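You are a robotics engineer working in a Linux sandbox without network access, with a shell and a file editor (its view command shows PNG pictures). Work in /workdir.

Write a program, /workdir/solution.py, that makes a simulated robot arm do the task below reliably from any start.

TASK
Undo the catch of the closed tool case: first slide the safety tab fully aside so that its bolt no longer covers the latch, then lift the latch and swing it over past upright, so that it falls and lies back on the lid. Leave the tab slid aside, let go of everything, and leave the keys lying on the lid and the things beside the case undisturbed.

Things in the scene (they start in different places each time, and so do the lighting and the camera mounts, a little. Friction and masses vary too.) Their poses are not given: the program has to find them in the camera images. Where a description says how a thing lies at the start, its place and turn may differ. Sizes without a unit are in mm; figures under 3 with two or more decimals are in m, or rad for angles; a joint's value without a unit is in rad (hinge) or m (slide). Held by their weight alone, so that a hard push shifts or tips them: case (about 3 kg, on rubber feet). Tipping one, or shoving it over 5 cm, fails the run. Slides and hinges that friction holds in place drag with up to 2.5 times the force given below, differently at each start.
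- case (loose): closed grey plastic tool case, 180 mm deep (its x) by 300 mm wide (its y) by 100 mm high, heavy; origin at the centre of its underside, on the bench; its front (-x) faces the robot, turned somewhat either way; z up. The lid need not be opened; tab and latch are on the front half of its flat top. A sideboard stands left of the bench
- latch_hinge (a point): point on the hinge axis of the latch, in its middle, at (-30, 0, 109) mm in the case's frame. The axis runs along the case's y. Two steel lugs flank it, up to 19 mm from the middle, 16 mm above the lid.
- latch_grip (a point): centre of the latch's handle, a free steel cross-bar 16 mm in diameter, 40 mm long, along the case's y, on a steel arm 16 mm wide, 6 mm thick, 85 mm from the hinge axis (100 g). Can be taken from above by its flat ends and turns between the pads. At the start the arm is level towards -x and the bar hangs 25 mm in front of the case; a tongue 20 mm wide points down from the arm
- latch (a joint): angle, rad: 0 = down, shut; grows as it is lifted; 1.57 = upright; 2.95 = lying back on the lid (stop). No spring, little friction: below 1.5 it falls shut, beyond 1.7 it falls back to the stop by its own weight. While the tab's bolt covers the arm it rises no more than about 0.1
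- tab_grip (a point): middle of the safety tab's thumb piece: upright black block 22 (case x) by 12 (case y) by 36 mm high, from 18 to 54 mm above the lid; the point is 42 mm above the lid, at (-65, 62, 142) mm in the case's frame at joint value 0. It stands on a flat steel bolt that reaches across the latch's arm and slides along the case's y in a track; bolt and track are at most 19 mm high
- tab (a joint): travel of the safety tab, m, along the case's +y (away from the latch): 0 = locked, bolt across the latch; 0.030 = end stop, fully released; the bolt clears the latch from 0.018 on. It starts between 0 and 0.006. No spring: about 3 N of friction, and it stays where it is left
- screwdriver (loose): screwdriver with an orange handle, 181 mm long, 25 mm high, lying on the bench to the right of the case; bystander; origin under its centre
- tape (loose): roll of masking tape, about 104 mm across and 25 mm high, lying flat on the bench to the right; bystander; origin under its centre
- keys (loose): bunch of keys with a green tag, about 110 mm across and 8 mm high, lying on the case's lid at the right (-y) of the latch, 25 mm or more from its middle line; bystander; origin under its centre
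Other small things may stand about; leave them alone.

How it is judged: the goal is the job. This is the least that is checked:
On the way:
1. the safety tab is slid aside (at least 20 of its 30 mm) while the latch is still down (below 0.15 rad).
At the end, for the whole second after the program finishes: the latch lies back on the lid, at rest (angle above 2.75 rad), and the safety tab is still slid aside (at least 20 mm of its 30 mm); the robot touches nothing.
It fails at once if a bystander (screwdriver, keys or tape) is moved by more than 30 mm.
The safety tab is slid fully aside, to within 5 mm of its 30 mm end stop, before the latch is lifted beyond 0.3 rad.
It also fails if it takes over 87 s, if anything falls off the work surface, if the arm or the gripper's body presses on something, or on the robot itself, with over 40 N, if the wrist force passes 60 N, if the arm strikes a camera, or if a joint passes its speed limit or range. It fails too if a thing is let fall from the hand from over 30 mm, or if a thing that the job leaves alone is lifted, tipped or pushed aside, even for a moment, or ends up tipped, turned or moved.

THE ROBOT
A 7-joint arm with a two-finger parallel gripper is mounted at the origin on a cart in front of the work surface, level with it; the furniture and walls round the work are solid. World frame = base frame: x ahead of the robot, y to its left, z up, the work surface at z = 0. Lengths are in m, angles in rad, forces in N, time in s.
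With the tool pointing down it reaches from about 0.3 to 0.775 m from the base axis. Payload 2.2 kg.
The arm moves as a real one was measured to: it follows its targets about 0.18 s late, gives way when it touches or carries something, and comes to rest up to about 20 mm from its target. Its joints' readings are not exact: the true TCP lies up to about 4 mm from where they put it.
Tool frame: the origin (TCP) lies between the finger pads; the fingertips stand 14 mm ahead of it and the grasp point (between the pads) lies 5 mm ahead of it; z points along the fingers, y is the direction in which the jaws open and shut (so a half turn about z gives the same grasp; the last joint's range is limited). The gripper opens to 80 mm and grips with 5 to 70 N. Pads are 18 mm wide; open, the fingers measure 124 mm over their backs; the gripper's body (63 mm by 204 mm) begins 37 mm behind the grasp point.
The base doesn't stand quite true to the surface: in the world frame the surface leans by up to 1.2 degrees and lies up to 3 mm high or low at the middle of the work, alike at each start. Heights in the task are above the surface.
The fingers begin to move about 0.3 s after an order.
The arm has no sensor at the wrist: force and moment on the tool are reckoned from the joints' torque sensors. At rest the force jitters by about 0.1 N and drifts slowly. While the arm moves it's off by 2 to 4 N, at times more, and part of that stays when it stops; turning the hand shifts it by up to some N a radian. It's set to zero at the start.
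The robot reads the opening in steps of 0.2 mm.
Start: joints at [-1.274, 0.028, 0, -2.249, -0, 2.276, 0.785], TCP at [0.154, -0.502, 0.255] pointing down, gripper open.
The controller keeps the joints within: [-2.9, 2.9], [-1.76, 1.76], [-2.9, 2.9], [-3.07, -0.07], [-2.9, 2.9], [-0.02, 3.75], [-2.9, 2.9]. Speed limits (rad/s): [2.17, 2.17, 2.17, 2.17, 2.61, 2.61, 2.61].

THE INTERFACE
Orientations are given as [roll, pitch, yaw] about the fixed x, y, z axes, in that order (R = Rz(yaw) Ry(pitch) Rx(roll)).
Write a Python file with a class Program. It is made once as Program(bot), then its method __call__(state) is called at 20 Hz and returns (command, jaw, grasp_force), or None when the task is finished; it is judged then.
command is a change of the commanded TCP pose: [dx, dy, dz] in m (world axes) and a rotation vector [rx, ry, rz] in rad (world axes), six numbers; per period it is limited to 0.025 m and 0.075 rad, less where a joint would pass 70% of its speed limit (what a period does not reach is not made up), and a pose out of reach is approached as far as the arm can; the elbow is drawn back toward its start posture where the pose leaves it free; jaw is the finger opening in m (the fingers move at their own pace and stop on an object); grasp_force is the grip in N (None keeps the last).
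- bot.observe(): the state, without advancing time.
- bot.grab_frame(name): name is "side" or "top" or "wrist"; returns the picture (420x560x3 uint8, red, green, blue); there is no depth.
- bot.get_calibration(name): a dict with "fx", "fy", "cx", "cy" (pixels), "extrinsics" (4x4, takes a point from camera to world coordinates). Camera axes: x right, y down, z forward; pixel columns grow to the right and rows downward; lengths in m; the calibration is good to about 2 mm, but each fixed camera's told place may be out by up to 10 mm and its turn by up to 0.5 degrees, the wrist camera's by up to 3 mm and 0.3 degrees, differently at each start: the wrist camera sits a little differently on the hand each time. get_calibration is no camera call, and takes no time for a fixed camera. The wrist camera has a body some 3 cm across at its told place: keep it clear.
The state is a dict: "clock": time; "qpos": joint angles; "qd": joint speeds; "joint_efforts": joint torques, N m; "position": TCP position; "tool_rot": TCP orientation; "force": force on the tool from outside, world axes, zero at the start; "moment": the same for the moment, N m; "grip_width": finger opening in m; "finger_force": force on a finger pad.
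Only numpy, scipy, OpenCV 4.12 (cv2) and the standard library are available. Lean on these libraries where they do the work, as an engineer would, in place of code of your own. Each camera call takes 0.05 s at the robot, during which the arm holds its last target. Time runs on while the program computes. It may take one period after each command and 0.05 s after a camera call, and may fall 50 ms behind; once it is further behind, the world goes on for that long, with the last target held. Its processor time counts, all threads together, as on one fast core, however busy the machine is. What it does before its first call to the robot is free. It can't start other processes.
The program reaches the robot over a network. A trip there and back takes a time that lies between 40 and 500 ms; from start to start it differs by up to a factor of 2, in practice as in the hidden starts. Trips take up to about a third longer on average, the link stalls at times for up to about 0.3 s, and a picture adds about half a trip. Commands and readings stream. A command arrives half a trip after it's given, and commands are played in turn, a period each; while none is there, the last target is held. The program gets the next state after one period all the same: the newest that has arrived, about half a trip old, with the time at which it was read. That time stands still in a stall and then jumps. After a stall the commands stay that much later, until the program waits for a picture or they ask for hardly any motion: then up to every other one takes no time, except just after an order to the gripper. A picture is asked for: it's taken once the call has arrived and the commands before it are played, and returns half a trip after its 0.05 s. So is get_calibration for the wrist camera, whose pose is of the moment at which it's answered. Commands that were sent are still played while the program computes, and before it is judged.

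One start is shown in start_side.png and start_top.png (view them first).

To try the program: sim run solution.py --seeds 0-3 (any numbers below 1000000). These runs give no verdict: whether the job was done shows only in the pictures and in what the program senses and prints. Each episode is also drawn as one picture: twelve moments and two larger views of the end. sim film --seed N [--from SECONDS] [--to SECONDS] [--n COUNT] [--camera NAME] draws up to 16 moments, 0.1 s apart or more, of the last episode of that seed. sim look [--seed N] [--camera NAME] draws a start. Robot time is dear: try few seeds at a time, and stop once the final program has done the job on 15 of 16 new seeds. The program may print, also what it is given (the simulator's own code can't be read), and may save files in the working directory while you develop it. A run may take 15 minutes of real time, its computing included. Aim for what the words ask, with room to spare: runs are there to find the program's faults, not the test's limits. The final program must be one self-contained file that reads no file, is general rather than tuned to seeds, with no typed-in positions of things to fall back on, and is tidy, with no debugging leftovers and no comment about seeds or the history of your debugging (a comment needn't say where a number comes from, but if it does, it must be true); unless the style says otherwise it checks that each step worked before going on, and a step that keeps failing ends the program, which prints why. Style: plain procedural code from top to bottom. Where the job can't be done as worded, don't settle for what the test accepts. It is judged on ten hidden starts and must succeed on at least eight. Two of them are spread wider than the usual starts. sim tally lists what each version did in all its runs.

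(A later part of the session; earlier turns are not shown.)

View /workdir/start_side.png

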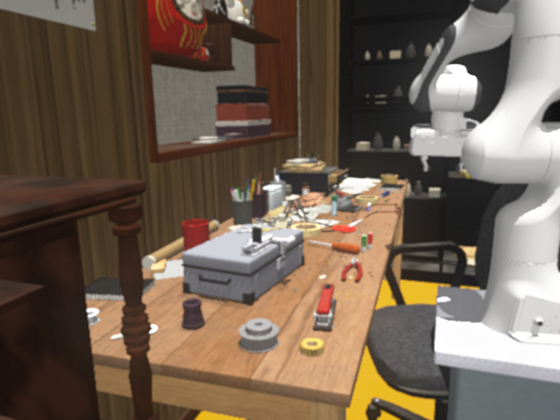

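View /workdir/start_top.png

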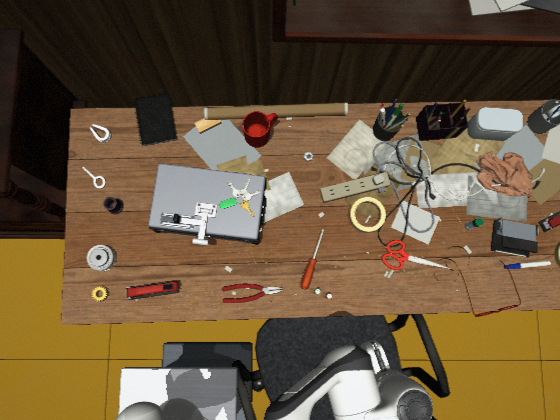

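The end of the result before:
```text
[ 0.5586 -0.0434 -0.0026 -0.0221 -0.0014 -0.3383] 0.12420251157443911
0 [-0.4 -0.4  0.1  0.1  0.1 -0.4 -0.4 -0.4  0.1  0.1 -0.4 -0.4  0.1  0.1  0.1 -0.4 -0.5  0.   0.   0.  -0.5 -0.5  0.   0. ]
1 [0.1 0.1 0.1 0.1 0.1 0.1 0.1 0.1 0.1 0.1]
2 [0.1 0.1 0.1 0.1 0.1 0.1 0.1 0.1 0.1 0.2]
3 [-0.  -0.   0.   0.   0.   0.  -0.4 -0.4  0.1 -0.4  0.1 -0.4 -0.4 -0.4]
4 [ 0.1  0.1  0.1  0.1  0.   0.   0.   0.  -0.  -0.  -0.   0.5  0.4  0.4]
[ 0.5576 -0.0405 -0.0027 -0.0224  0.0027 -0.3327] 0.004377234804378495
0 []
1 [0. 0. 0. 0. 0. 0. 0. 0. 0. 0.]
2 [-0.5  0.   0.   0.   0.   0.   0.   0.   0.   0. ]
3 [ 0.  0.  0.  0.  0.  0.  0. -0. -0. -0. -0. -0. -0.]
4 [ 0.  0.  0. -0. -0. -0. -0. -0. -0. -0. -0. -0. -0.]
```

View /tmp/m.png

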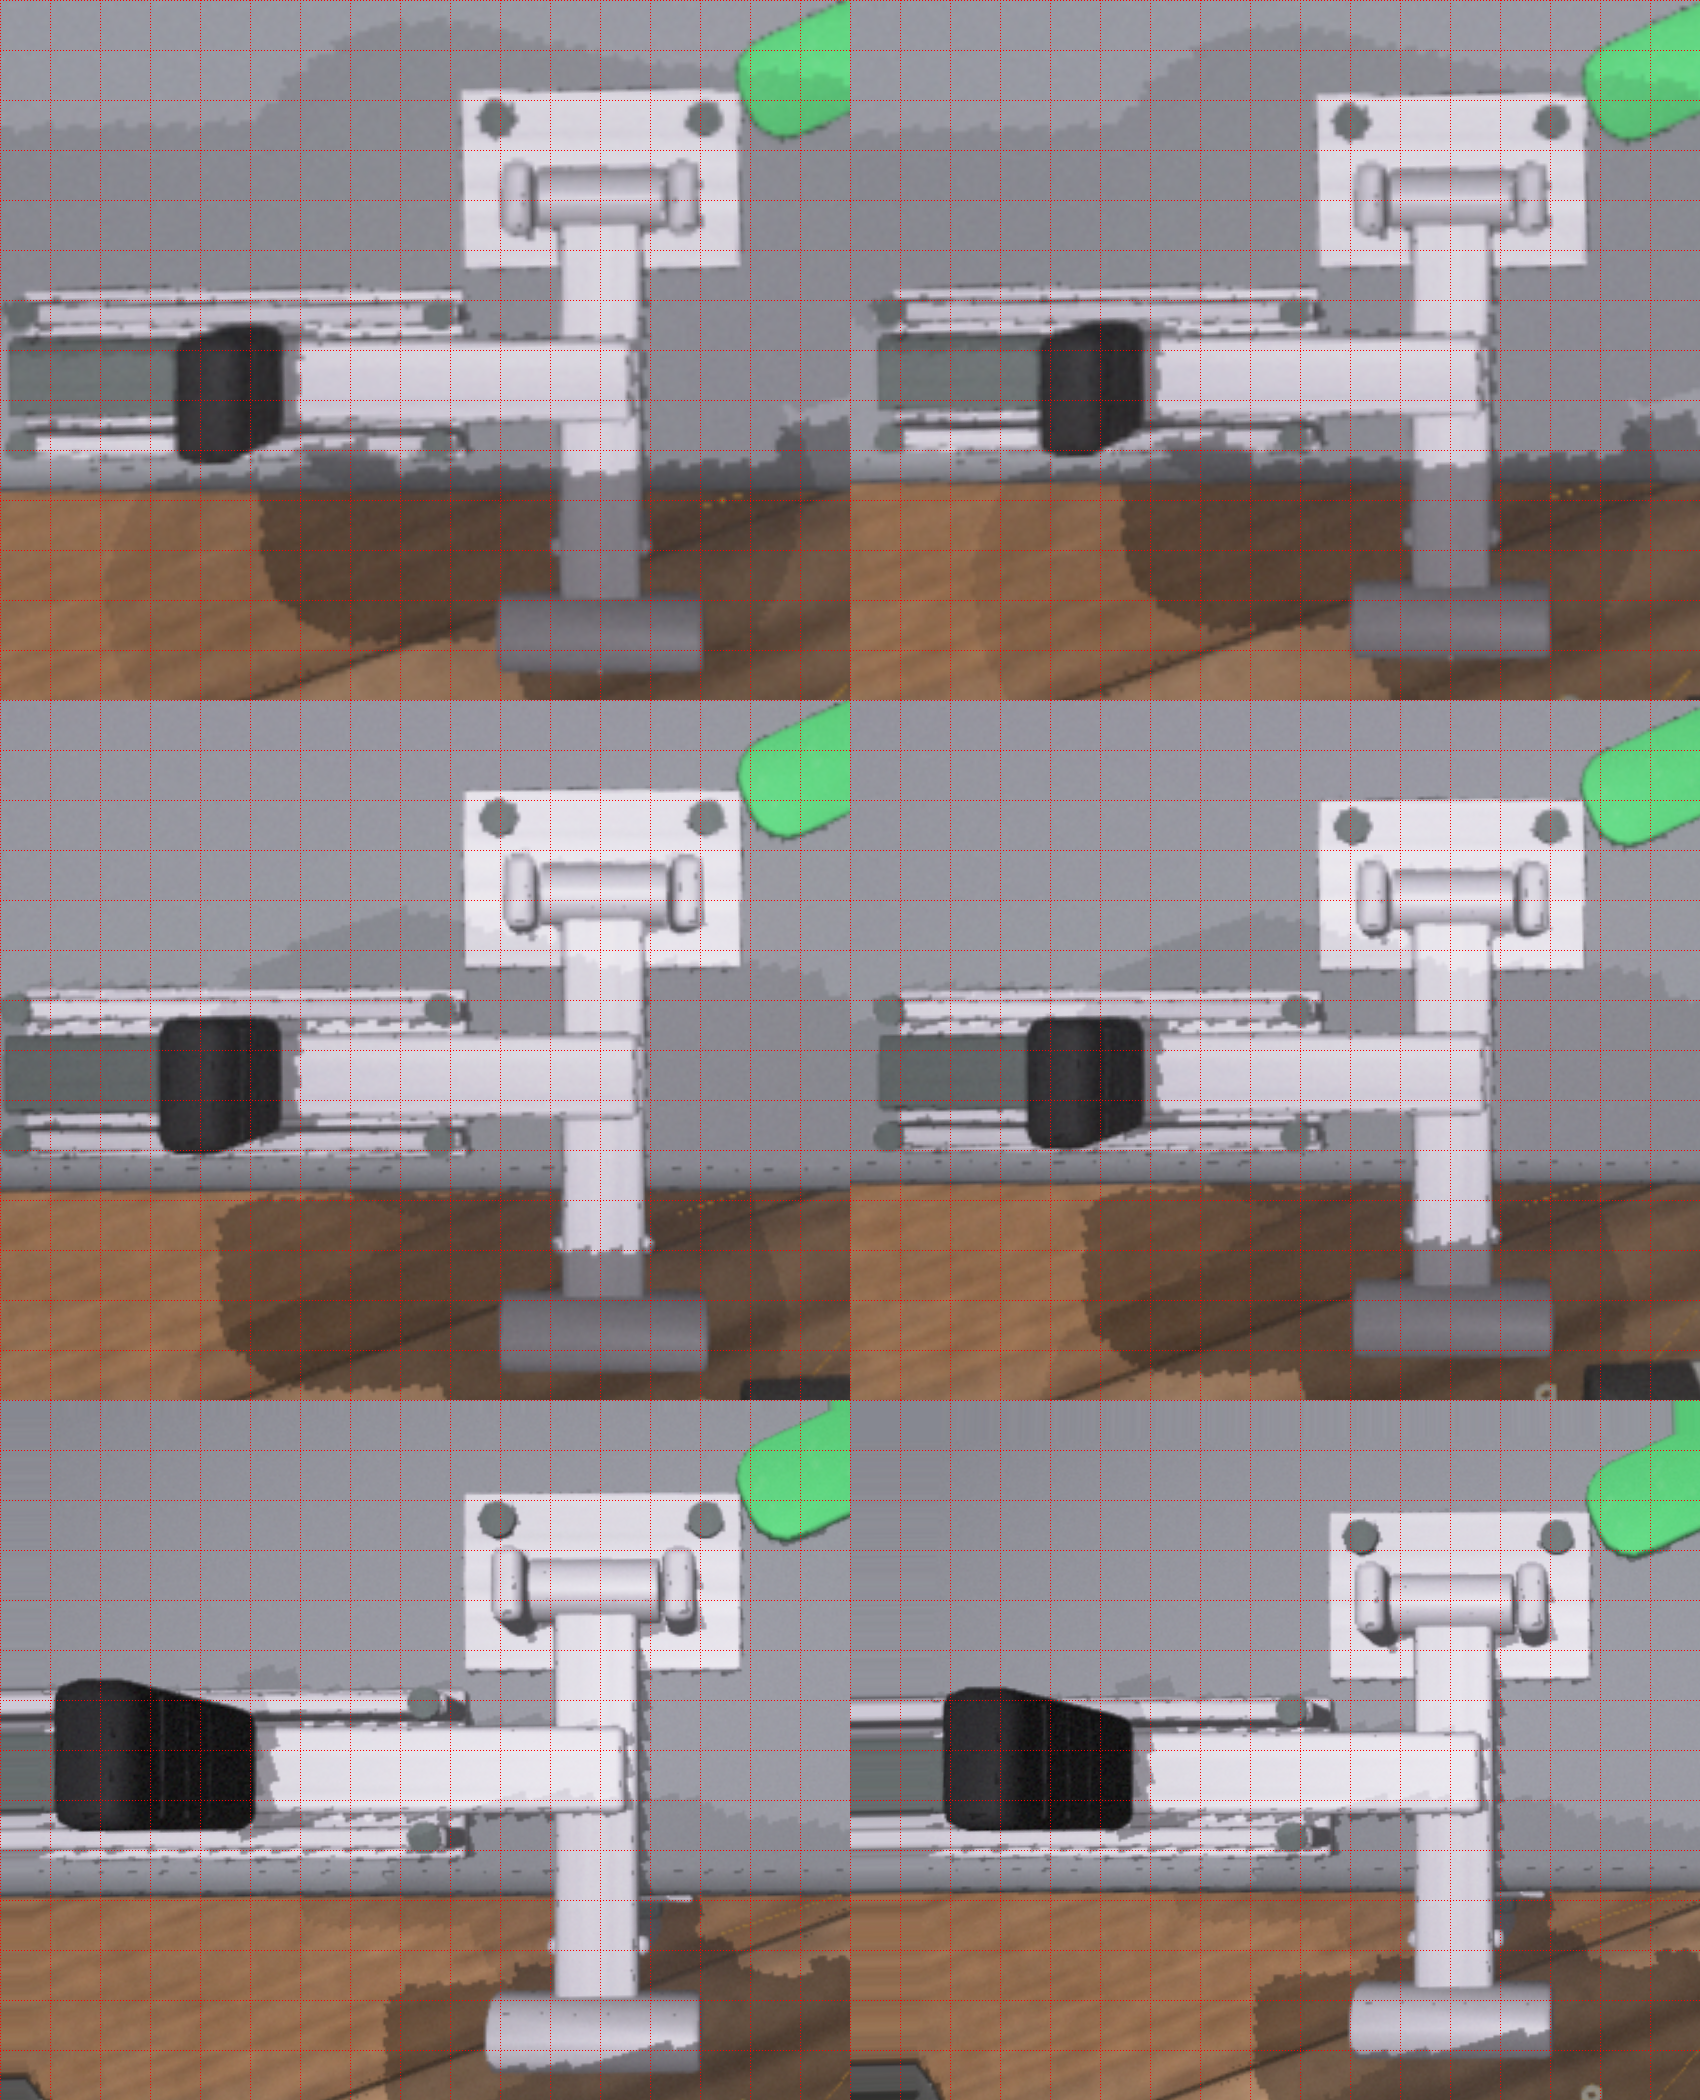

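```bash
cd /workdir; cat > solution.py <<'E'
"""Undo the catch of the tool case: slide the safety tab aside, then swing the latch back.

The top camera finds the case roughly and the wrist camera fits the outline of its lid.
Every motion is then planned in the case's frame. Functions that move the arm are
generators that yield one command per period; undo_catch() is the job from top to bottom.
"""
from types import SimpleNamespace

import cv2
import numpy as np
from scipy.ndimage import gaussian_filter1d, uniform_filter1d
from scipy.optimize import least_squares
from scipy.spatial.transform import Rotation

# The case and its catch, in the case's frame (m, rad).
LID_DEPTH, LID_WIDTH, LID_Z = 0.180, 0.300, 0.100
HINGE = np.array([-0.030, 0.0, 0.109])
LATCH_RADIUS, LATCH_STOP = 0.085, 2.95
BAR_LENGTH, BAR_RADIUS, ARM_WIDTH = 0.040, 0.008, 0.016
THUMB = np.array([-0.065, 0.062, 0.142])
THUMB_WIDTH, BOLT_TOP, TAB_STOP = 0.012, 0.118, 0.030

# The plan. Places are those of the grasp point, in the case's frame.
HIGH_VIEW = np.array([-0.060, 0.020, 0.330])
LOW_VIEW = np.array([-0.090, 0.025, 0.240])
LEAN = 0.25             # leans the hand's body clear of the thumb piece, the camera straight down
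RELEASE_ANGLE = 2.82    # leaves the bar about 11 mm to fall
TAB_DONE = 0.028
TRIES = 3

# The robot.
PERIOD = 0.05
GRASP_AHEAD = 0.005
GRIP_FORCE = 20.0
END_STOP_FORCE = 11.0   # more than the tab's friction
FORCE_LIMIT = 20.0
TIME_LIMIT = 85.0


class StepFailed(Exception):
    """A step has not worked; the message says why."""


# ---------------------------------------------------------------- geometry

def to_world(case, points):
    """Case frame to world; case is [x, y, z, roll, pitch, yaw]."""
    return Rotation.from_euler("xyz", case[3:]).apply(points) + case[:3]


def case_axes(case):
    """The case's x, y and z axes in the world, as rows."""
    return Rotation.from_euler("xyz", case[3:]).as_matrix().T


def bar_centre(angle):
    return HINGE + LATCH_RADIUS * np.array([-np.cos(angle), 0.0, np.sin(angle)])


def hand_pose(case, point, lean=LEAN):
    """TCP pose that puts the grasp point at a point of the case, the jaws along its y."""
    turn = Rotation.from_euler("xyz", case[3:]) * Rotation.from_euler("xy", [np.pi, -lean])
    return to_world(case, point) - turn.apply([0.0, 0.0, GRASP_AHEAD]), turn


# ---------------------------------------------------------------- vision

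def take_picture(bot, name):
    image = bot.grab_frame(name).astype(np.float32)
    return SimpleNamespace(image=image, **bot.get_calibration(name))


def project(view, points):
    pose = np.asarray(view.extrinsics)
    local = (points - pose[:3, 3]) @ pose[:3, :3]
    return local[..., :2] / local[..., 2:] * [view.fx, view.fy] + [view.cx, view.cy]


def sample(image, pixels):
    return cv2.remap(image, pixels.astype(np.float32), None, cv2.INTER_LINEAR)


def search_case(view, x_range, y_range, yaws):
    """Rough pose of the case: a grey rectangle with a bright catch, in a plan view at lid height."""
    cell, half = 0.003, 60
    xs, ys = np.arange(*x_range, cell), np.arange(*y_range, cell)
    grid = np.stack(np.meshgrid(xs, ys, [LID_Z], indexing="ij"), -1)[:, :, 0]
    plan = sample(view.image, project(view, grid))
    high, low = plan.max(2), plan.min(2)
    grey = np.clip((0.35 - (high - low) / (high + 1)) / 0.2, 0, 1) * np.clip((high - 50) / 30, 0, 1)
    light = np.log(plan.mean(2) + 20)

    def box(x0, x1, y0, y1):
        return ((x > x0) & (x < x1) & (y > y0) & (y < y1)).astype(np.float32)

    u, v = np.mgrid[-half:half + 1, -half:half + 1] * cell
    best_score, best = 0.0, None
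    for yaw in yaws:
        x, y = u * np.cos(yaw) + v * np.sin(yaw), v * np.cos(yaw) - u * np.sin(yaw)
        lid = box(-0.090, 0.090, -0.150, 0.150)
        rim = box(-0.105, 0.105, -0.165, 0.165) - lid
        steel = np.maximum.reduce([box(-0.045, -0.015, -0.025, 0.025),
                                   box(-0.120, -0.030, -0.008, 0.008),
                                   box(-0.074, -0.056, 0.0, 0.050)])
        thumb = box(-0.076, -0.054, 0.060, 0.075)
        bare = box(0.0, 0.080, 0.0, 0.140)
        outline = cv2.filter2D(grey, -1, lid / lid.sum() - rim / rim.sum())
        catch = cv2.filter2D(light, -1, steel / steel.sum() - (thumb / thumb.sum() + bare / bare.sum()) / 2)
        _, score, _, (j, i) = cv2.minMaxLoc(outline + 0.3 * np.minimum(catch, 1))
        if score > best_score:
            best_score, best = score, np.array([xs[i], ys[j], 0.0, 0.0, 0.0, yaw])
    if best_score < 0.4:
        raise StepFailed(f"nothing in the picture looks like the case (score {best_score:.2f})")
    return best


def lid_edges():
    """The lid's outline from above; its rounded rim puts it a little lower and further in."""
    x, y, z = LID_DEPTH / 2 - 0.001, LID_WIDTH / 2 - 0.001, LID_Z - 0.004
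    return [((x, -0.14, z), (x, 0.14, z)),
            ((-x, -0.14, z), (-x, -0.02, z)), ((-x, 0.02, z), (-x, 0.14, z)),
            ((-0.08, y, z), (0.08, y, z)), ((-0.08, -y, z), (0.08, -y, z))]


def bar_edges(angle):
    """The outline of the latch's cross-bar from above: its far side and its two ends."""
    x, _, z = bar_centre(angle)
    y, r = BAR_LENGTH / 2, BAR_RADIUS
    far = x + r * np.sign(x - HINGE[0])
    return [((far, -y, z), (far, y, z)),
            ((x - r, y, z), (x + r, y, z)), ((x - r, -y, z), (x + r, -y, z))]


def find_edges(view, case, edges, reach):
    """Seek the strongest colour step within reach pixels to each side of the model's edges.

    Returns the model points, the pixels found, the edges' normals and the steps' strengths.
    """
    logs = np.log(view.image + 15)
    light = logs.mean(2, keepdims=True)
    colour = np.dstack([logs - light, 0.25 * light])    # shadows change brightness more than hue
    size = np.array(view.image.shape[1::-1])
    offsets = np.arange(-reach, reach + 0.1, 0.5)
    found = []
    for start, end in edges:
        points = np.linspace(start, end, round(np.linalg.norm(np.subtract(end, start)) / 0.002))
        pixels = project(view, to_world(case, points))
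        along = pixels[-1] - pixels[0]
        normal = np.array([-along[1], along[0]]) / np.linalg.norm(along)
        profiles = sample(colour, pixels[:, None] + offsets[:, None] * normal)
        slopes = uniform_filter1d(gaussian_filter1d(profiles, 2, axis=1, order=1), 5, axis=0)
        strength = np.linalg.norm(slopes, axis=2)
        rows = np.c_[points, pixels + offsets[strength.argmax(1), None] * normal,
                     np.tile(normal, (len(points), 1)), strength.max(1)]
        found.append(rows[((pixels > reach) & (pixels < size - reach - 1)).all(1)])
    found = np.vstack(found)
    return found[:, :3], found[:, 3:5], found[:, 5:7], found[:, 7]


def fit_case(view, guess, edges, spread):
    """Refine the case's pose on its edges; spread says how far each coordinate may be out."""
    def misfit(pose):
        return ((project(view, to_world(pose, points)) - pixels) * normals).sum(1)

    case = guess
    for reach in (16, 8, 4):
        points, pixels, normals, _ = find_edges(view, case, edges, reach)
        if len(points) < 50:
            raise StepFailed("too little of the lid is in the wrist camera's picture")
        case = least_squares(lambda pose: np.r_[misfit(pose), (pose - guess) / spread], case,
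                             loss="cauchy", f_scale=reach / 6, x_scale=0.01).x
    share = np.mean(np.abs(misfit(case)) < 1.2)
    if share < 0.65:
        raise StepFailed(f"only {share:.0%} of the lid's outline fits the picture")
    return case


def read_tab(view, case):
    """The tab's travel, from where the steel bolt meets the foot of the black thumb piece."""
    travels = np.arange(-0.010, TAB_STOP + 0.010, 0.0002)
    xs = THUMB[0] + np.linspace(-0.005, 0.005, 9)
    ys = THUMB[1] - THUMB_WIDTH / 2 + travels
    strip = np.stack(np.meshgrid(xs, ys, [BOLT_TOP], indexing="ij"), -1).reshape(-1, 3)
    pixels = project(view, to_world(case, strip)).reshape(len(xs), len(ys), 2)
    light = np.median(sample(view.image, pixels).mean(2), axis=0)
    foot = gaussian_filter1d(np.log(light + 10), 3, order=1).argmin()
    if light[foot:foot + 30].mean() > 0.6 * light[:foot + 1].mean():
        raise StepFailed("the tab's thumb piece is not to be seen on its track")
    return travels[foot]


def latch_lies_back(view, case):
    """Whether the cross-bar's outline shows more clearly on the lid than in front of the case."""
    back, shut = (np.median(find_edges(view, case, bar_edges(angle), 3)[3]) for angle in (LATCH_STOP, 0.0))
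    return back > shut


# ---------------------------------------------------------------- motion

def measured_pose(arm):
    return np.array(arm.state["position"]), Rotation.from_euler("xyz", arm.state["tool_rot"])


def felt_force(arm, rest_force):
    return np.array(arm.state["force"]) - rest_force


def step_to(arm, position, turn):
    """The command that brings the aim of the arm to a pose."""
    command = np.r_[position - arm.position, (turn * arm.turn.inv()).as_rotvec()]
    arm.position, arm.turn = position, turn
    return command


def eased(duration):
    """Shares of a motion, one for each period, with a soft start and stop."""
    count = int(np.ceil(duration / PERIOD))
    return (1 - np.cos(np.pi * np.arange(1, count + 1) / count)) / 2


def hold(duration):
    for _ in range(round(duration / PERIOD)):
        yield np.zeros(6)


def come_to_rest(arm):
    """Wait for the commands to be played and the hand to stand still."""
    yield from hold(0.45)
    for _ in range(8):
        clock, position = arm.state["clock"], measured_pose(arm)[0]
        yield from hold(0.2)
        if arm.state["clock"] > clock + 0.12 and np.linalg.norm(measured_pose(arm)[0] - position) < 0.0005:
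            return


def move(arm, position, turn, speed=0.2, guarded=False):
    """Move the aim along a straight line; a guarded move gives up if the hand meets something."""
    start, start_turn, rest_force = arm.position, arm.turn, np.array(arm.state["force"])
    spin = (turn * start_turn.inv()).as_rotvec()
    for share in eased(0.3 + max(np.linalg.norm(position - start) / speed, np.linalg.norm(spin) / 0.6)):
        if guarded and np.linalg.norm(felt_force(arm, rest_force)) > FORCE_LIMIT:
            raise StepFailed("the hand met something on its way")
        yield step_to(arm, start + share * (position - start), Rotation.from_rotvec(share * spin) * start_turn)


def go_to(arm, position, turn, speed=0.2, tolerance=0.002, guarded=False):
    """Move to a pose, then trim the commands until the hand is really there."""
    rest_force = np.array(arm.state["force"])
    yield from move(arm, position, turn, speed, guarded)
    for _ in range(5):
        yield from come_to_rest(arm)
        if guarded and np.linalg.norm(felt_force(arm, rest_force)) > FORCE_LIMIT / 2:
            raise StepFailed("the hand rests on something")
        arm.position, arm.turn = measured_pose(arm)
        if np.linalg.norm(position - arm.position) < tolerance and (turn * arm.turn.inv()).magnitude() < 0.03:
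            return
        yield from move(arm, position, turn, speed)
    raise StepFailed(f"the hand does not settle at {np.round(position, 3)}")


def set_jaw(arm, opening):
    """Order an opening and wait until the fingers have stopped."""
    arm.jaw = opening
    yield from hold(0.7)
    for _ in range(10):
        clock, width = arm.state["clock"], arm.state["grip_width"]
        yield from hold(0.2)
        if arm.state["clock"] > clock + 0.12 and abs(arm.state["grip_width"] - width) < 0.0005:
            return


def holds(arm, width):
    return abs(arm.state["grip_width"] - width) < 0.004


def take(arm, case, point, width):
    """Come down on a part of the catch from above and grip it across the case's y."""
    arm.jaw = width + 0.030
    yield from go_to(arm, *hand_pose(case, point + [0.0, 0.0, 0.040]), speed=0.12, tolerance=0.003)
    yield from go_to(arm, *hand_pose(case, point), speed=0.04, tolerance=0.0015, guarded=True)
    rest_force = np.array(arm.state["force"])
    yield from set_jaw(arm, 0.0)
    if not holds(arm, width):
        raise StepFailed(f"the fingers closed to {arm.state['grip_width'] * 1000:.0f} mm, not {width * 1000:.0f}")
    return rest_force


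def let_go(arm, width):
    """Open the fingers and lift the hand straight up."""
    yield from set_jaw(arm, width + 0.024)
    yield from move(arm, arm.position + [0.0, 0.0, 0.060], arm.turn, speed=0.08)


# ---------------------------------------------------------------- the steps

def find_case(bot, arm):
    """Find the case from the top camera, bring the hand over it and fit its lid."""
    view = take_picture(bot, "top")
    case = search_case(view, (0.25, 0.95), (-0.55, 0.55), np.radians(np.arange(-60, 61, 4)))

    # Go round the base by way of a point half-way, so as to keep clear of the robot's own column.
    position, turn = hand_pose(case, HIGH_VIEW)
    bearing = (np.arctan2(*arm.position[1::-1]) + np.arctan2(*position[1::-1])) / 2
    radius = np.hypot(*arm.position[:2])
    yield from move(arm, np.array([radius * np.cos(bearing), radius * np.sin(bearing), position[2]]),
                    Rotation.from_euler("xz", [np.pi, bearing]), speed=0.25)
    yield from go_to(arm, position, turn, speed=0.25, tolerance=0.015)

    view = take_picture(bot, "wrist")
    around = np.array([-0.25, 0.25])
    case = search_case(view, case[0] + around, case[1] + around, case[5] + np.radians(np.arange(-8, 9, 2)))
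    return fit_case(view, case, lid_edges(), np.array([0.05, 0.05, 0.02, 0.02, 0.02, 0.2]))


def look_at_catch(bot, arm, case):
    """Refit the case from closer by; returns its pose and the tab's travel."""
    yield from go_to(arm, *hand_pose(case, LOW_VIEW), speed=0.15, tolerance=0.008)
    view = take_picture(bot, "wrist")
    case = fit_case(view, case, lid_edges() + bar_edges(0.0), np.array([0.02, 0.02, 3e-4, 5e-4, 5e-4, 0.05]))
    return case, read_tab(view, case)


def slide_tab(arm, case, travel):
    """Take the thumb piece and slide it until the end stop is felt."""
    aside = case_axes(case)[1]
    rest_force = yield from take(arm, case, THUMB + [0.0, travel, 0.0], THUMB_WIDTH)
    start, remaining = measured_pose(arm)[0], TAB_STOP - travel
    push = remaining
    for _ in range(8):
        yield from move(arm, arm.position + push * aside, arm.turn, speed=0.02, guarded=True)
        yield from come_to_rest(arm)
        moved = (measured_pose(arm)[0] - start) @ aside
        if -felt_force(arm, rest_force) @ aside > END_STOP_FORCE or moved > remaining + 0.005:
            return
        push = 0.003


def swing_latch(arm, case):
    """Take the cross-bar by its ends and carry it round the hinge to just above its stop."""
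    rest_force = yield from take(arm, case, bar_centre(0.0), BAR_LENGTH)
    arm.position, arm.turn = hand_pose(case, bar_centre(0.0))
    for share in eased(8.0):
        if not holds(arm, BAR_LENGTH):
            raise StepFailed("the latch slipped from the fingers")
        if np.linalg.norm(felt_force(arm, rest_force)) > FORCE_LIMIT:
            raise StepFailed("the latch does not swing freely")
        yield step_to(arm, *hand_pose(case, bar_centre(share * RELEASE_ANGLE), LEAN * (1 - share)))
    yield from come_to_rest(arm)


def undo_catch(bot, arm):
    case = yield from find_case(bot, arm)
    case, travel = yield from look_at_catch(bot, arm, case)
    print(case, travel)

    for _ in range(TRIES):
        try:
            yield from slide_tab(arm, case, travel)
        except StepFailed as reason:
            print(f"Sliding the tab: {reason}")
        yield from let_go(arm, THUMB_WIDTH)
        case, travel = yield from look_at_catch(bot, arm, case)
        print(case, travel)
        if travel >= TAB_DONE:
            break
    else:
        raise StepFailed(f"the tab stays at {travel * 1000:.1f} mm")

    for _ in range(TRIES):
        try:
            yield from swing_latch(arm, case)
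        except StepFailed as reason:
            print(f"Swinging the latch: {reason}")
        yield from let_go(arm, BAR_LENGTH)
        yield from go_to(arm, *hand_pose(case, HIGH_VIEW), tolerance=0.015)
        view = take_picture(bot, "wrist")
        case = fit_case(view, case, lid_edges(), np.array([0.05, 0.05, 0.02, 0.02, 0.02, 0.2]))
        if latch_lies_back(view, case):
            break
        case, travel = yield from look_at_catch(bot, arm, case)
    else:
        raise StepFailed("the latch does not lie back on the lid")
    print(case)
    print(f"Done: the latch lies back and the tab is at {read_tab(view, case) * 1000:.1f} mm")


class Program:
    def __init__(self, bot):
        self.arm = SimpleNamespace(state=bot.observe(), jaw=0.08)
        self.arm.position, self.arm.turn = measured_pose(self.arm)
        self.job = undo_catch(bot, self.arm)

    def __call__(self, state):
        self.arm.state = state
        try:
            return next(self.job), self.arm.jaw, GRIP_FORCE
        except StepFailed as reason:
            print(f"Stopped: {reason}")
        except StopIteration:
            pass
        return None
E
cat > dev/tail.py <<'E'

import pickle, glob, time as _t
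np.set_printoptions(precision=4, suppress=True, linewidth=200)
_views=[]; _tp=take_picture
def take_picture(bot,name):
    v=_tp(bot,name); _views.append((name,dict(vars(v),image=v.image.astype(np.uint8)),bot.observe())); return v
_P=Program
class Program(_P):
    def __init__(s,bot):
        super().__init__(bot); s.log=[]; s.cmd=np.array(s.arm.position); s.bot=bot; s.last=None
    def __call__(s,st):
        r=super().__call__(st)
        g=s.job; names=[]
        while g is not None and hasattr(g,'gi_code'): names.append(g.gi_code.co_name); g=g.gi_yieldfrom
        if r is not None: s.cmd=s.cmd+r[0][:3]
        s.log.append((dict(st),s.cmd.copy(),'/'.join(names[1:])))
        if r is None:
            f=f"/workdir/dev/run_{np.array(_views[0][1]['extrinsics'])[0,3]:.5f}_{int(_t.time())}.pkl"
            pickle.dump((s.log,_views),open(f,'wb')); print(f)
        return r
E
cat > dev/go.sh <<'E'
cat /workdir/solution.py /workdir/dev/tail.py > /workdir/dev/logged.py; sim run /workdir/dev/logged.py --seeds $1
E
bash dev/go.sh 4
```

```text
seed 4: ran (52.57 s, 1.27 s of it while the program computed)
  peaks (forces smoothed over 0.04 s; joint_speed as a share of its limit): {'wrist_N': 10.19, 'joint_speed': 0.34}
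  printed:
    [ 0.5582 -0.0418 -0.0024 -0.0242  0.0006 -0.3334] 0.0040000000000000365
    [ 0.5581 -0.0421 -0.0025 -0.0241  0.0006 -0.3343] 0.030800000000000105
    [ 0.559  -0.0448 -0.0026 -0.0235 -0.0008 -0.3391]
    Done: the latch lies back and the tab is at 31.0 mm
    /workdir/dev/run_0.37465_1799218301.pkl
seed 4 drawn, picture: /workdir/pics/film_3_4.png
1 run
```

View /workdir/pics/film_3_4.png

```bash
cd /workdir; cat > dev/show.py <<'E'
import pickle,sys,glob,os,numpy as np
sys.path.insert(0,'.')
import solution as S
np.set_printoptions(precision=1, suppress=True,linewidth=200)
f=sys.argv[1] if len(sys.argv)>1 else max(glob.glob('dev/run_*'),key=os.path.getmtime)
log,views=pickle.load(open(f,'rb'))
from types import SimpleNamespace as N
V=lambda k:N(**dict(views[k][1],image=views[k][1]['image'].astype(np.float32)))
c=S.search_case(V(1),(.3,.9),(-.4,.4),np.radians(np.arange(-40,41,2)))
c=S.fit_case(V(1),c,S.lid_edges(),np.array([0.05, 0.05, 0.02, 0.02, 0.02, 0.2]))
c=S.fit_case(V(2),c,S.lid_edges()+S.bar_edges(0),np.array([0.02, 0.02, 3e-4, 5e-4, 5e-4, 0.05]))
A=S.case_axes(c); last=None
for i,(s,cmd,n) in enumerate(log):
    if n!=last or (i%5==0 and ('slide' in n or 'swing' in n) and 'take' not in n):
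        g=s['position']+S.Rotation.from_euler('xyz',s['tool_rot']).apply([0,0,.005]); p=A@(g-c[:3]); d=p-S.HINGE
        print(f"{s['clock']:5.1f}",p*1000,A@(cmd-s['position'])*1000,'F',A@s['force'],round(s['grip_width']*1000,1),f"r {np.hypot(d[0],d[2])*1000:.1f} a {np.arctan2(d[2],-d[0]):.2f}" if 'swing' in n else '',n)
    last=n
E
python3 dev/show.py
```

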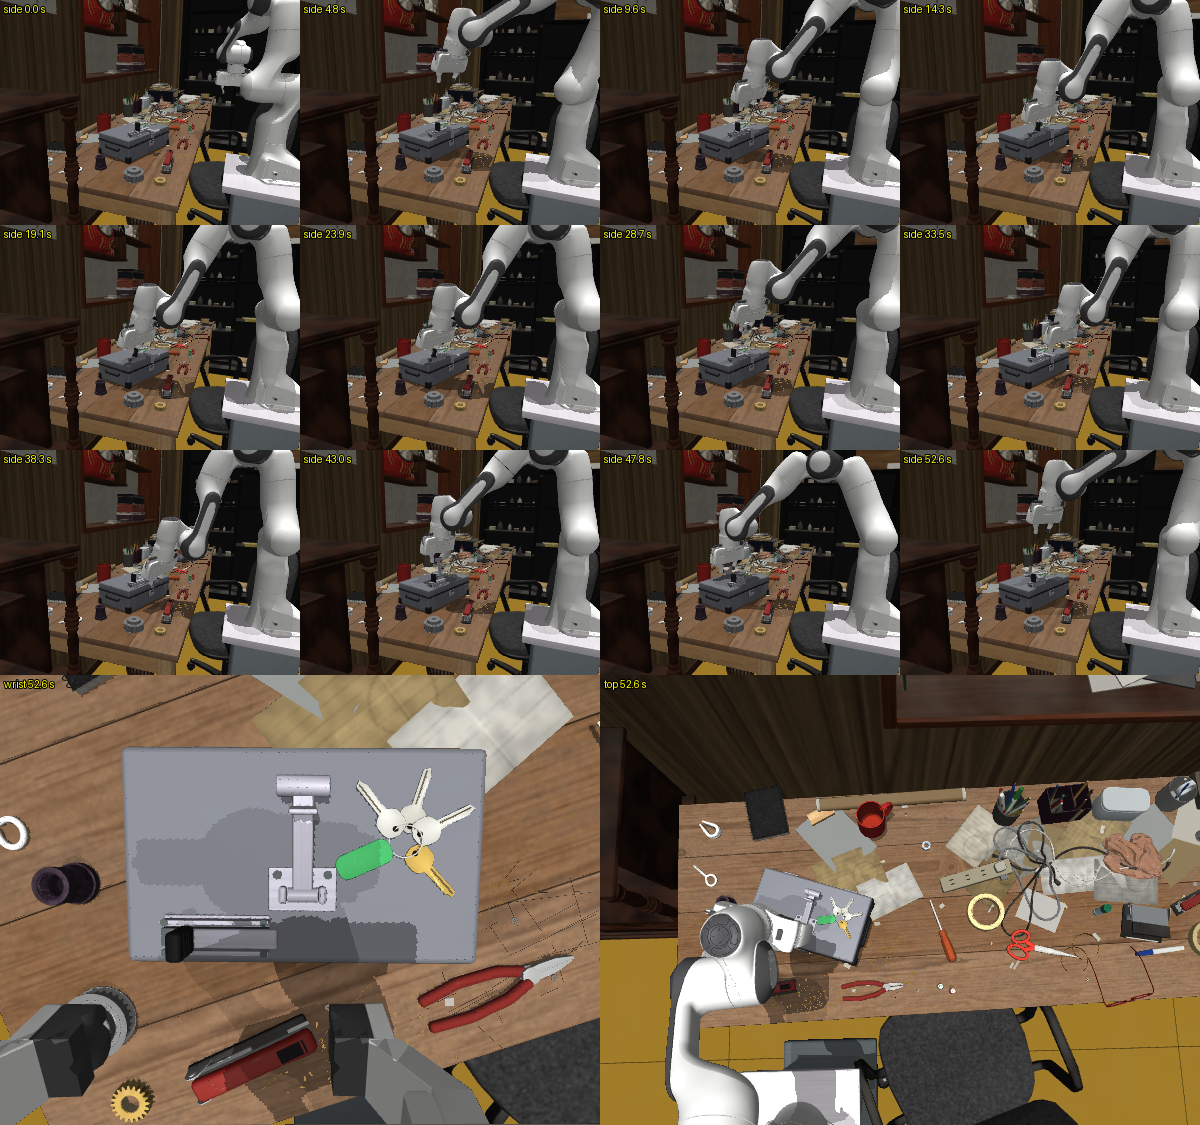

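```text
  0.0 [-232.7 -572.1  236.6] [0.4 0.6 0.2] F [0. 0. 0.] 80.6  find_case/move
  2.6 [ -68.5 -341.4  305.4] [27.6 37.3 19.5] F [1.9 0.9 0.4] 79.9  find_case/go_to/move
  4.3 [-62.3 -25.  328.3] [-8.1 42.6  4.5] F [5.  0.5 0.1] 79.9  find_case/go_to/come_to_rest/hold
  5.9 [-72.   16.1 333.6] [ 1.7  1.5 -1.3] F [ 4.9  2.  -0.2] 79.9  look_at_catch/go_to/move
  7.7 [-82.8  19.9 267.9] [ -4.3   4.3 -28.8] F [ 4.7  1.5 -0.4] 79.9  look_at_catch/go_to/come_to_rest/hold
  8.4 [-88.3  22.5 237.6] [1.2 1.9 1.1] F [5.2 3.6 0.2] 79.9  slide_tab/take/go_to/move
  9.8 [-82.   47.6 203. ] [ 18.2  20.  -19.5] F [ 5.6 -0.1  0.8] 42.4  slide_tab/take/go_to/come_to_rest/hold
 10.7 [-70.2  63.5 181.3] [6.6 4.2 2.3] F [2.7 0.7 1.2] 42.0  slide_tab/take/go_to/move
 11.0 [-70.   63.4 181.3] [11.3  6.7  3. ] F [2.5 0.8 1.1] 42.0  slide_tab/take/go_to/come_to_rest/hold
 11.7 [-65.2  65.3 183.2] [6.6 4.8 1. ] F [1.8 1.3 1.2] 42.0  slide_tab/take/go_to/move
 13.0 [-66.2  65.9 149.1] [ 7.8  4.9 -6. ] F [3.7 1.4 2.6] 42.0  slide_tab/take/go_to/come_to_rest/hold
 13.7 [-65.2  66.3 142.4] [6.8 4.5 0.7] F [3.3 2.4 3.2] 42.0  slide_tab/take/set_jaw/hold
 14.8 [-64.7  67.2 142.5] [6.3 3.6 0.6] F [0.5 2.  4.7] 11.8  slide_tab/move
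 14.8 [-64.7  67.2 142.6] [6.3 3.8 0.6] F [0.5 2.  4.5] 11.8  slide_tab/move
 15.1 [-64.7  67.2 142.6] [6.3 6.5 0.6] F [0.6 1.9 3.8] 11.8  slide_tab/move
 15.3 [-64.7  67.3 142.6] [ 6.3 11.5  0.6] F [1.1 1.1 3.3] 11.8  slide_tab/move
 15.6 [-64.8  67.4 142.5] [ 6.4 17.6  0.6] F [ 2.2 -0.8  3.6] 11.8  slide_tab/move
 15.8 [-64.8  67.5 142.5] [ 6.4 23.4  0.7] F [ 2.3 -3.6  4.4] 11.8  slide_tab/move
 16.0 [-64.8  68.7 142.5] [ 6.4 26.5  0.6] F [ 2.  -4.3  3.7] 11.8  slide_tab/move
 16.3 [-65.   75.6 142.5] [ 6.6 21.2  0.6] F [ 0.9 -6.6  2.8] 11.8  slide_tab/move
 16.4 [-65.1  76.7 142.6] [ 6.7 20.   0.6] F [ 1.1 -7.   3. ] 11.8  slide_tab/come_to_rest/hold
 16.6 [-65.1  79.1 142.6] [ 6.7 17.7  0.6] F [ 1.  -6.1  3.5] 11.8  slide_tab/come_to_rest/hold
 16.8 [-65.1  80.1 142.6] [ 6.7 16.7  0.6] F [ 1.2 -6.   3.4] 11.8  slide_tab/come_to_rest/hold
 17.0 [-65.1  80.1 142.6] [ 6.7 16.8  0.6] F [ 1.  -6.   3.4] 11.8  slide_tab/move
 17.1 [-65.1  80.1 142.6] [ 6.7 17.   0.6] F [ 1.1 -5.9  3.4] 11.8  slide_tab/move
 17.3 [-65.1  80.1 142.6] [ 6.7 19.3  0.6] F [ 1.1 -6.1  3.4] 11.8  slide_tab/move
 17.4 [-65.1  80.2 142.6] [ 6.7 19.6  0.6] F [ 1.1 -6.1  3.3] 11.8  slide_tab/come_to_rest/hold
 17.6 [-65.2  80.8 142.6] [ 6.8 18.9  0.6] F [ 1.2 -5.9  3.4] 11.8  slide_tab/come_to_rest/hold
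 17.8 [-65.2  82.6 142.6] [ 6.8 17.1  0.6] F [ 1.6 -5.4  3.5] 11.8  slide_tab/come_to_rest/hold
 18.0 [-65.2  83.  142.6] [ 6.8 16.8  0.6] F [ 1.5 -5.4  3.5] 11.8  slide_tab/come_to_rest/hold
 18.1 [-65.2  83.  142.6] [ 6.8 16.9  0.6] F [ 1.5 -5.5  3.6] 11.8  slide_tab/move
 18.3 [-65.2  83.  142.6] [ 6.8 18.5  0.6] F [ 1.7 -5.5  3.5] 11.8  slide_tab/move
 18.6 [-65.2  83.2 142.6] [ 6.8 19.5  0.6] F [ 1.7 -5.9  3.5] 11.8  slide_tab/come_to_rest/hold
 18.8 [-65.2  85.  142.6] [ 6.8 17.7  0.6] F [ 1.1 -5.8  3.5] 11.8  slide_tab/come_to_rest/hold
 19.1 [-65.3  86.  142.6] [ 6.9 16.8  0.5] F [ 1.3 -6.   3.7] 11.8  slide_tab/come_to_rest/hold
 19.2 [-65.3  86.  142.6] [ 6.9 16.9  0.6] F [ 1.2 -6.   3.6] 11.8  slide_tab/move
 19.3 [-65.2  86.  142.6] [ 6.9 17.5  0.5] F [ 1.2 -6.   3.6] 11.8  slide_tab/move
 19.6 [-65.2  86.  142.6] [ 6.9 19.7  0.6] F [ 1.3 -5.9  3.7] 11.8  slide_tab/move
 19.6 [-65.3  86.2 142.6] [ 6.9 19.6  0.5] F [ 1.2 -5.9  3.6] 11.8  slide_tab/come_to_rest/hold
 19.8 [-65.3  87.1 142.6] [ 6.9 18.7  0.5] F [ 0.9 -6.   3.6] 11.8  slide_tab/come_to_rest/hold
 20.1 [-65.3  88.8 142.6] [ 6.9 16.9  0.5] F [ 0.8 -5.6  3.5] 11.8  slide_tab/come_to_rest/hold
 20.3 [-65.3  89.  142.6] [ 6.9 16.9  0.5] F [ 0.7 -5.5  3.6] 11.8  slide_tab/move
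 20.6 [-65.3  89.  142.6] [ 6.9 19.   0.5] F [ 0.8 -5.5  3.6] 11.8  slide_tab/move
 20.8 [-65.3  89.2 142.6] [ 6.9 19.5  0.5] F [ 0.6 -5.6  3.5] 11.8  slide_tab/come_to_rest/hold
 20.8 [-65.3  89.4 142.6] [ 6.9 19.3  0.5] F [ 0.7 -5.9  3.7] 11.8  slide_tab/come_to_rest/hold
 21.1 [-65.4  91.3 142.6] [ 7.  17.4  0.5] F [-0.2 -5.8  3.9] 11.8  slide_tab/come_to_rest/hold
 21.3 [-65.4  92.  142.6] [ 7.  16.8  0.5] F [-0.5 -5.9  4.2] 11.8  slide_tab/come_to_rest/hold
 21.4 [-65.4  92.  142.6] [ 7.  16.8  0.5] F [-0.6 -5.9  4.2] 11.8  slide_tab/move
 21.5 [-65.4  92.  142.6] [ 7.  18.   0.5] F [-0.6 -5.9  4.2] 11.8  slide_tab/move
 21.8 [-65.4  92.1 142.6] [ 7.  19.6  0.5] F [-0.5 -5.9  4.4] 11.8  slide_tab/move
 21.9 [-65.4  92.3 142.6] [ 7.  19.4  0.5] F [-0.6 -5.8  4.3] 11.8  slide_tab/come_to_rest/hold
 22.1 [-65.4  93.7 142.6] [ 7.  18.1  0.5] F [-0.1 -5.4  4.4] 11.8  slide_tab/come_to_rest/hold
 22.3 [-65.4  94.4 142.6] [ 7.  17.4  0.5] F [-0.4 -5.6  4.6] 11.8  slide_tab/come_to_rest/hold
 22.5 [-65.4  94.4 142.6] [ 7.  17.5  0.5] F [-0.4 -5.7  4.6] 11.8  slide_tab/move
 22.6 [-65.4  94.4 142.6] [ 7.  17.7  0.5] F [-0.4 -5.7  4.5] 11.8  slide_tab/move
 22.8 [-65.4  94.4 142.6] [ 7.  20.   0.5] F [-0.4 -5.7  4.5] 11.8  slide_tab/move
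 23.0 [-65.4  94.4 142.6] [ 7.  20.3  0.5] F [-0.2 -6.2  4.5] 11.8  slide_tab/come_to_rest/hold
 23.1 [-65.4  94.4 142.6] [ 7.  20.3  0.5] F [-0.4 -6.6  4.8] 11.8  slide_tab/come_to_rest/hold
 23.3 [-65.4  94.4 142.6] [ 7.  20.3  0.5] F [-0.6 -7.2  5.1] 11.8  slide_tab/come_to_rest/hold
 23.6 [-65.4  94.4 142.6] [ 7.  20.3  0.5] F [-0.6 -7.2  5.1] 11.8  slide_tab/come_to_rest/hold
 23.6 [-65.4  94.4 142.6] [ 7.  20.4  0.5] F [-0.6 -7.2  4.9] 11.8  slide_tab/move
 23.8 [-65.4  94.4 142.6] [ 6.9 22.   0.5] F [-0.7 -7.2  5. ] 11.8  slide_tab/move
 24.1 [-65.3  94.5 142.6] [ 6.9 23.2  0.6] F [-0.7 -7.9  5.2] 11.8  slide_tab/come_to_rest/hold
 24.3 [-65.3  94.5 142.6] [ 6.9 23.2  0.6] F [-1.  -8.7  5.5] 11.8  slide_tab/come_to_rest/hold
 24.6 [-65.3  94.5 142.6] [ 6.9 23.2  0.6] F [-1.1 -8.6  5.4] 11.8  slide_tab/come_to_rest/hold
 24.7 [-65.3  94.5 142.6] [ 6.9 23.2  0.6] F [-1.  -8.6  5.4] 11.8  let_go/set_jaw/hold
 25.8 [-65.  106.1 142.3] [ 6.6 11.7  1.1] F [ 0.6 -3.3  2.9] 36.1  let_go/move
 26.9 [-57.5 107.8 170.4] [-1.1  7.9 33. ] F [ 1.5  0.6 -1. ] 36.1  look_at_catch/go_to/move
 27.9 [-64.1  61.1 221.1] [-18.9 -31.7  19.7] F [5.  1.6 0.7] 36.1  look_at_catch/go_to/come_to_rest/hold
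 28.7 [-78.   31.8 235.2] [-5.5 -2.6  5.8] F [ 5.1 -0.4 -0.3] 36.1  look_at_catch/go_to/move
 29.1 [-78.4  31.6 234.9] [-16.6  -9.   10.7] F [ 5.1  0.7 -0.4] 36.1  look_at_catch/go_to/come_to_rest/hold
 29.9 [-89.2  25.3 239.4] [-5.9 -2.8  5.8] F [ 4.1 -0.3 -2.4] 36.1 r 143.2 a 1.14 swing_latch/take/go_to/move
 31.6 [-117.1   -0.1  172.4] [ -3.8  -2.8 -17.2] F [ 3.9 -0.3  1.5] 69.9 r 107.7 a 0.63 swing_latch/take/go_to/come_to_rest/hold
 32.3 [-121.6   -4.   154.8] [0.9 1.3 0.1] F [ 3.9 -1.1  1.2] 69.9 r 102.4 a 0.46 swing_latch/take/go_to/move
 32.6 [-121.1   -3.9  155. ] [ 6.6  4.9 -5.8] F [ 3.3 -0.7  1. ] 69.9 r 102.1 a 0.47 swing_latch/take/go_to/come_to_rest/hold
 33.3 [-120.6   -2.1  148.9] [6.5 3.1 0.3] F [ 2.7 -1.1  1.8] 69.9 r 99.0 a 0.41 swing_latch/take/go_to/move
 33.6 [-120.6   -2.   148.9] [11.8  4.9  0.3] F [ 2.7 -1.1  1.5] 69.9 r 99.0 a 0.42 swing_latch/take/go_to/come_to_rest/hold
 34.3 [-116.    -0.5  149.3] [ 7.2  3.3 -0.2] F [ 2.5 -0.6  1.2] 69.9 r 94.9 a 0.44 swing_latch/take/go_to/move
 35.6 [-115.7   -1.8  116.2] [ 7.8  4.9 -7.4] F [ 2.7 -0.2  1.1] 69.9 r 86.0 a 0.08 swing_latch/take/go_to/come_to_rest/hold
 36.3 [-114.5   -1.   109.3] [ 6.6  4.  -0.5] F [2.4 1.3 1.3] 69.9 r 84.5 a 0.00 swing_latch/take/set_jaw/hold
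 37.6 [-114.1    1.2  109.6] [ 6.2  1.9 -0.7] F [ 1.4  1.6 -0. ] 39.7 r 84.1 a 0.01 swing_latch
 37.8 [-114.1    1.2  109.6] [ 6.2  1.9 -0.2] F [ 1.4  1.7 -0.5] 39.7 r 84.1 a 0.01 swing_latch
 38.0 [-114.1    1.2  109.6] [6.2 1.8 1.6] F [ 0.5  1.1 -0.1] 39.7 r 84.1 a 0.01 swing_latch
 38.3 [-114.     1.3  109.6] [6.3 1.7 4.4] F [-0.8 -0.2  0.4] 39.7 r 84.0 a 0.01 swing_latch
 38.5 [-114.     1.4  109.6] [6.6 1.6 8.3] F [-0.8 -1.3  0.6] 39.7 r 84.0 a 0.01 swing_latch
 38.8 [-113.9    1.4  109.6] [ 7.3  1.6 13.4] F [-4.1 -1.4  3.7] 39.7 r 83.9 a 0.01 swing_latch
 39.0 [-113.8    1.4  109.7] [ 8.4  1.7 19.2] F [-1.9 -0.5  0.1] 39.7 r 83.8 a 0.01 swing_latch
 39.3 [-113.8    1.4  110.7] [10.3  1.7 24.9] F [-0.1 -0.7 -1.6] 39.7 r 83.8 a 0.02 swing_latch
 39.5 [-113.5    1.4  113.9] [12.8  1.7 29.1] F [ 1.9  0.2 -5.4] 39.7 r 83.6 a 0.06 swing_latch
 39.8 [-112.8    1.2  118.6] [16.1  1.8 32.2] F [ 0.5  0.7 -4.9] 40.0 r 83.4 a 0.12 swing_latch
 40.1 [-111.2    1.   126.5] [19.5  2.  32.2] F [-0.9  0.7 -3.5] 40.0 r 83.0 a 0.21 swing_latch
 40.2 [-109.9    1.   130.8] [24.7  2.  35.7] F [-0.9  0.8 -3.2] 40.0 r 82.8 a 0.27 swing_latch
 40.5 [-105.1    0.8  142.5] [27.6  2.2 31.3] F [-1.9 -1.3 -1.8] 39.7 r 82.3 a 0.42 swing_latch
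 40.8 [-99.8   0.6 151.8] [31.1  2.3 28.6] F [-2.5 -1.1  0.3] 39.7 r 81.9 a 0.55 swing_latch
 41.0 [-92.9   0.5 160.8] [34.3  2.4 25.2] F [-3.4 -0.9  1.5] 39.7 r 81.5 a 0.69 swing_latch
 41.3 [-83.8   0.5 169.9] [36.1  2.5 20.2] F [-0.7 -0.3 -0.1] 39.7 r 81.3 a 0.85 swing_latch
 41.5 [-71.7   0.5 179.3] [35.5  2.5 13.5] F [ 2.5  0.5 -2.8] 39.7 r 81.7 a 1.03 swing_latch
 41.8 [-60.6   0.5 185.2] [36.1  2.5  8.7] F [ 3.1 -0.2 -1.9] 39.7 r 82.1 a 1.19 swing_latch
 42.0 [-49.1   0.5 189.3] [36.2  2.4  4. ] F [ 0.5 -0.2  0.6] 39.7 r 82.6 a 1.34 swing_latch
 42.3 [-36.5   0.6 191.9] [34.8  2.3 -0.6] F [1.2 0.8 2.6] 39.7 r 83.1 a 1.49 swing_latch
 42.5 [-25.    0.8 192.5] [33.8  2.1 -4.7] F [1.9 1.3 2.8] 39.7 r 83.7 a 1.63 swing_latch
 42.8 [-12.9   0.9 191.6] [31.3  2.  -8.3] F [3.4 0.9 2.8] 39.7 r 84.4 a 1.78 swing_latch
 43.1 [ -0.6   1.1 188.8] [ 27.5   1.8 -10.9] F [4.1 1.6 2.6] 39.7 r 85.1 a 1.92 swing_latch
 43.3 [  9.7   1.3 185. ] [ 24.6   1.6 -13. ] F [3.4 1.6 1.6] 39.7 r 85.7 a 2.05 swing_latch
 43.6 [ 19.5   1.5 179.8] [ 21.    1.4 -14. ] F [3.8 1.9 2.9] 39.7 r 86.4 a 2.18 swing_latch
 43.8 [ 27.5   1.6 174.3] [ 18.    1.2 -14.6] F [3.7 2.2 2.8] 39.7 r 87.0 a 2.29 swing_latch
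 44.0 [ 33.9   1.8 168.8] [ 15.5   1.1 -14.8] F [4.7 2.6 2. ] 39.7 r 87.5 a 2.39 swing_latch
 44.3 [ 40.3   1.9 162. ] [ 12.1   0.9 -13.3] F [4.  3.  1.9] 39.7 r 88.1 a 2.50 swing_latch
 44.5 [ 45.   2. 156.] [  9.7   0.8 -11.9] F [4.3 3.2 3. ] 39.7 r 88.5 a 2.58 swing_latch
 44.8 [ 48.3   2.1 150.9] [  7.9   0.7 -10.4] F [5.1 2.9 3.3] 39.7 r 88.8 a 2.65 swing_latch
 45.0 [ 51.2   2.2 145.8] [ 6.   0.6 -8. ] F [4.4 3.  2.7] 39.7 r 89.2 a 2.72 swing_latch
 45.3 [ 53.1   2.3 141.9] [ 4.7  0.6 -5.7] F [4.2 1.6 2.1] 39.7 r 89.4 a 2.76 swing_latch
 45.5 [ 54.4   2.3 139. ] [ 3.6  0.5 -3.3] F [4.5 1.5 3. ] 39.7 r 89.6 a 2.80 swing_latch
 45.6 [ 54.6   2.3 138.5] [ 3.4  0.5 -2.8] F [4.4 1.9 2.9] 39.7 r 89.6 a 2.81 swing_latch/come_to_rest/hold
 45.8 [ 55.1   2.3 137.2] [ 2.8  0.5 -1.5] F [4.4 1.6 3.1] 39.7 r 89.7 a 2.82 swing_latch/come_to_rest/hold
 46.0 [ 55.4   2.3 136.5] [ 2.6  0.5 -0.8] F [4.1 1.4 3.1] 39.7 r 89.7 a 2.83 swing_latch/come_to_rest/hold
 46.2 [ 55.4   2.3 136.5] [ 2.6  0.5 -0.8] F [3.9 1.4 3. ] 39.7  let_go/set_jaw/hold
 47.5 [ 54.3   0.9 133.3] [3.6 1.9 2.8] F [3.6 0.4 1.6] 64.0  let_go/move
 48.6 [ 59.1   1.  172.4] [-1.7  0.4 23.8] F [ 5.4  1.1 -0.1] 64.0  go_to/move
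 49.8 [-18.   22.3 300.3] [-35.1   0.7  29.5] F [5.1 0.8 0.4] 64.0  go_to/come_to_rest/hold
 50.6 [-50.2  22.7 326.3] [-2.6  0.3  3.6] F [5.  0.7 0. ] 64.0
```

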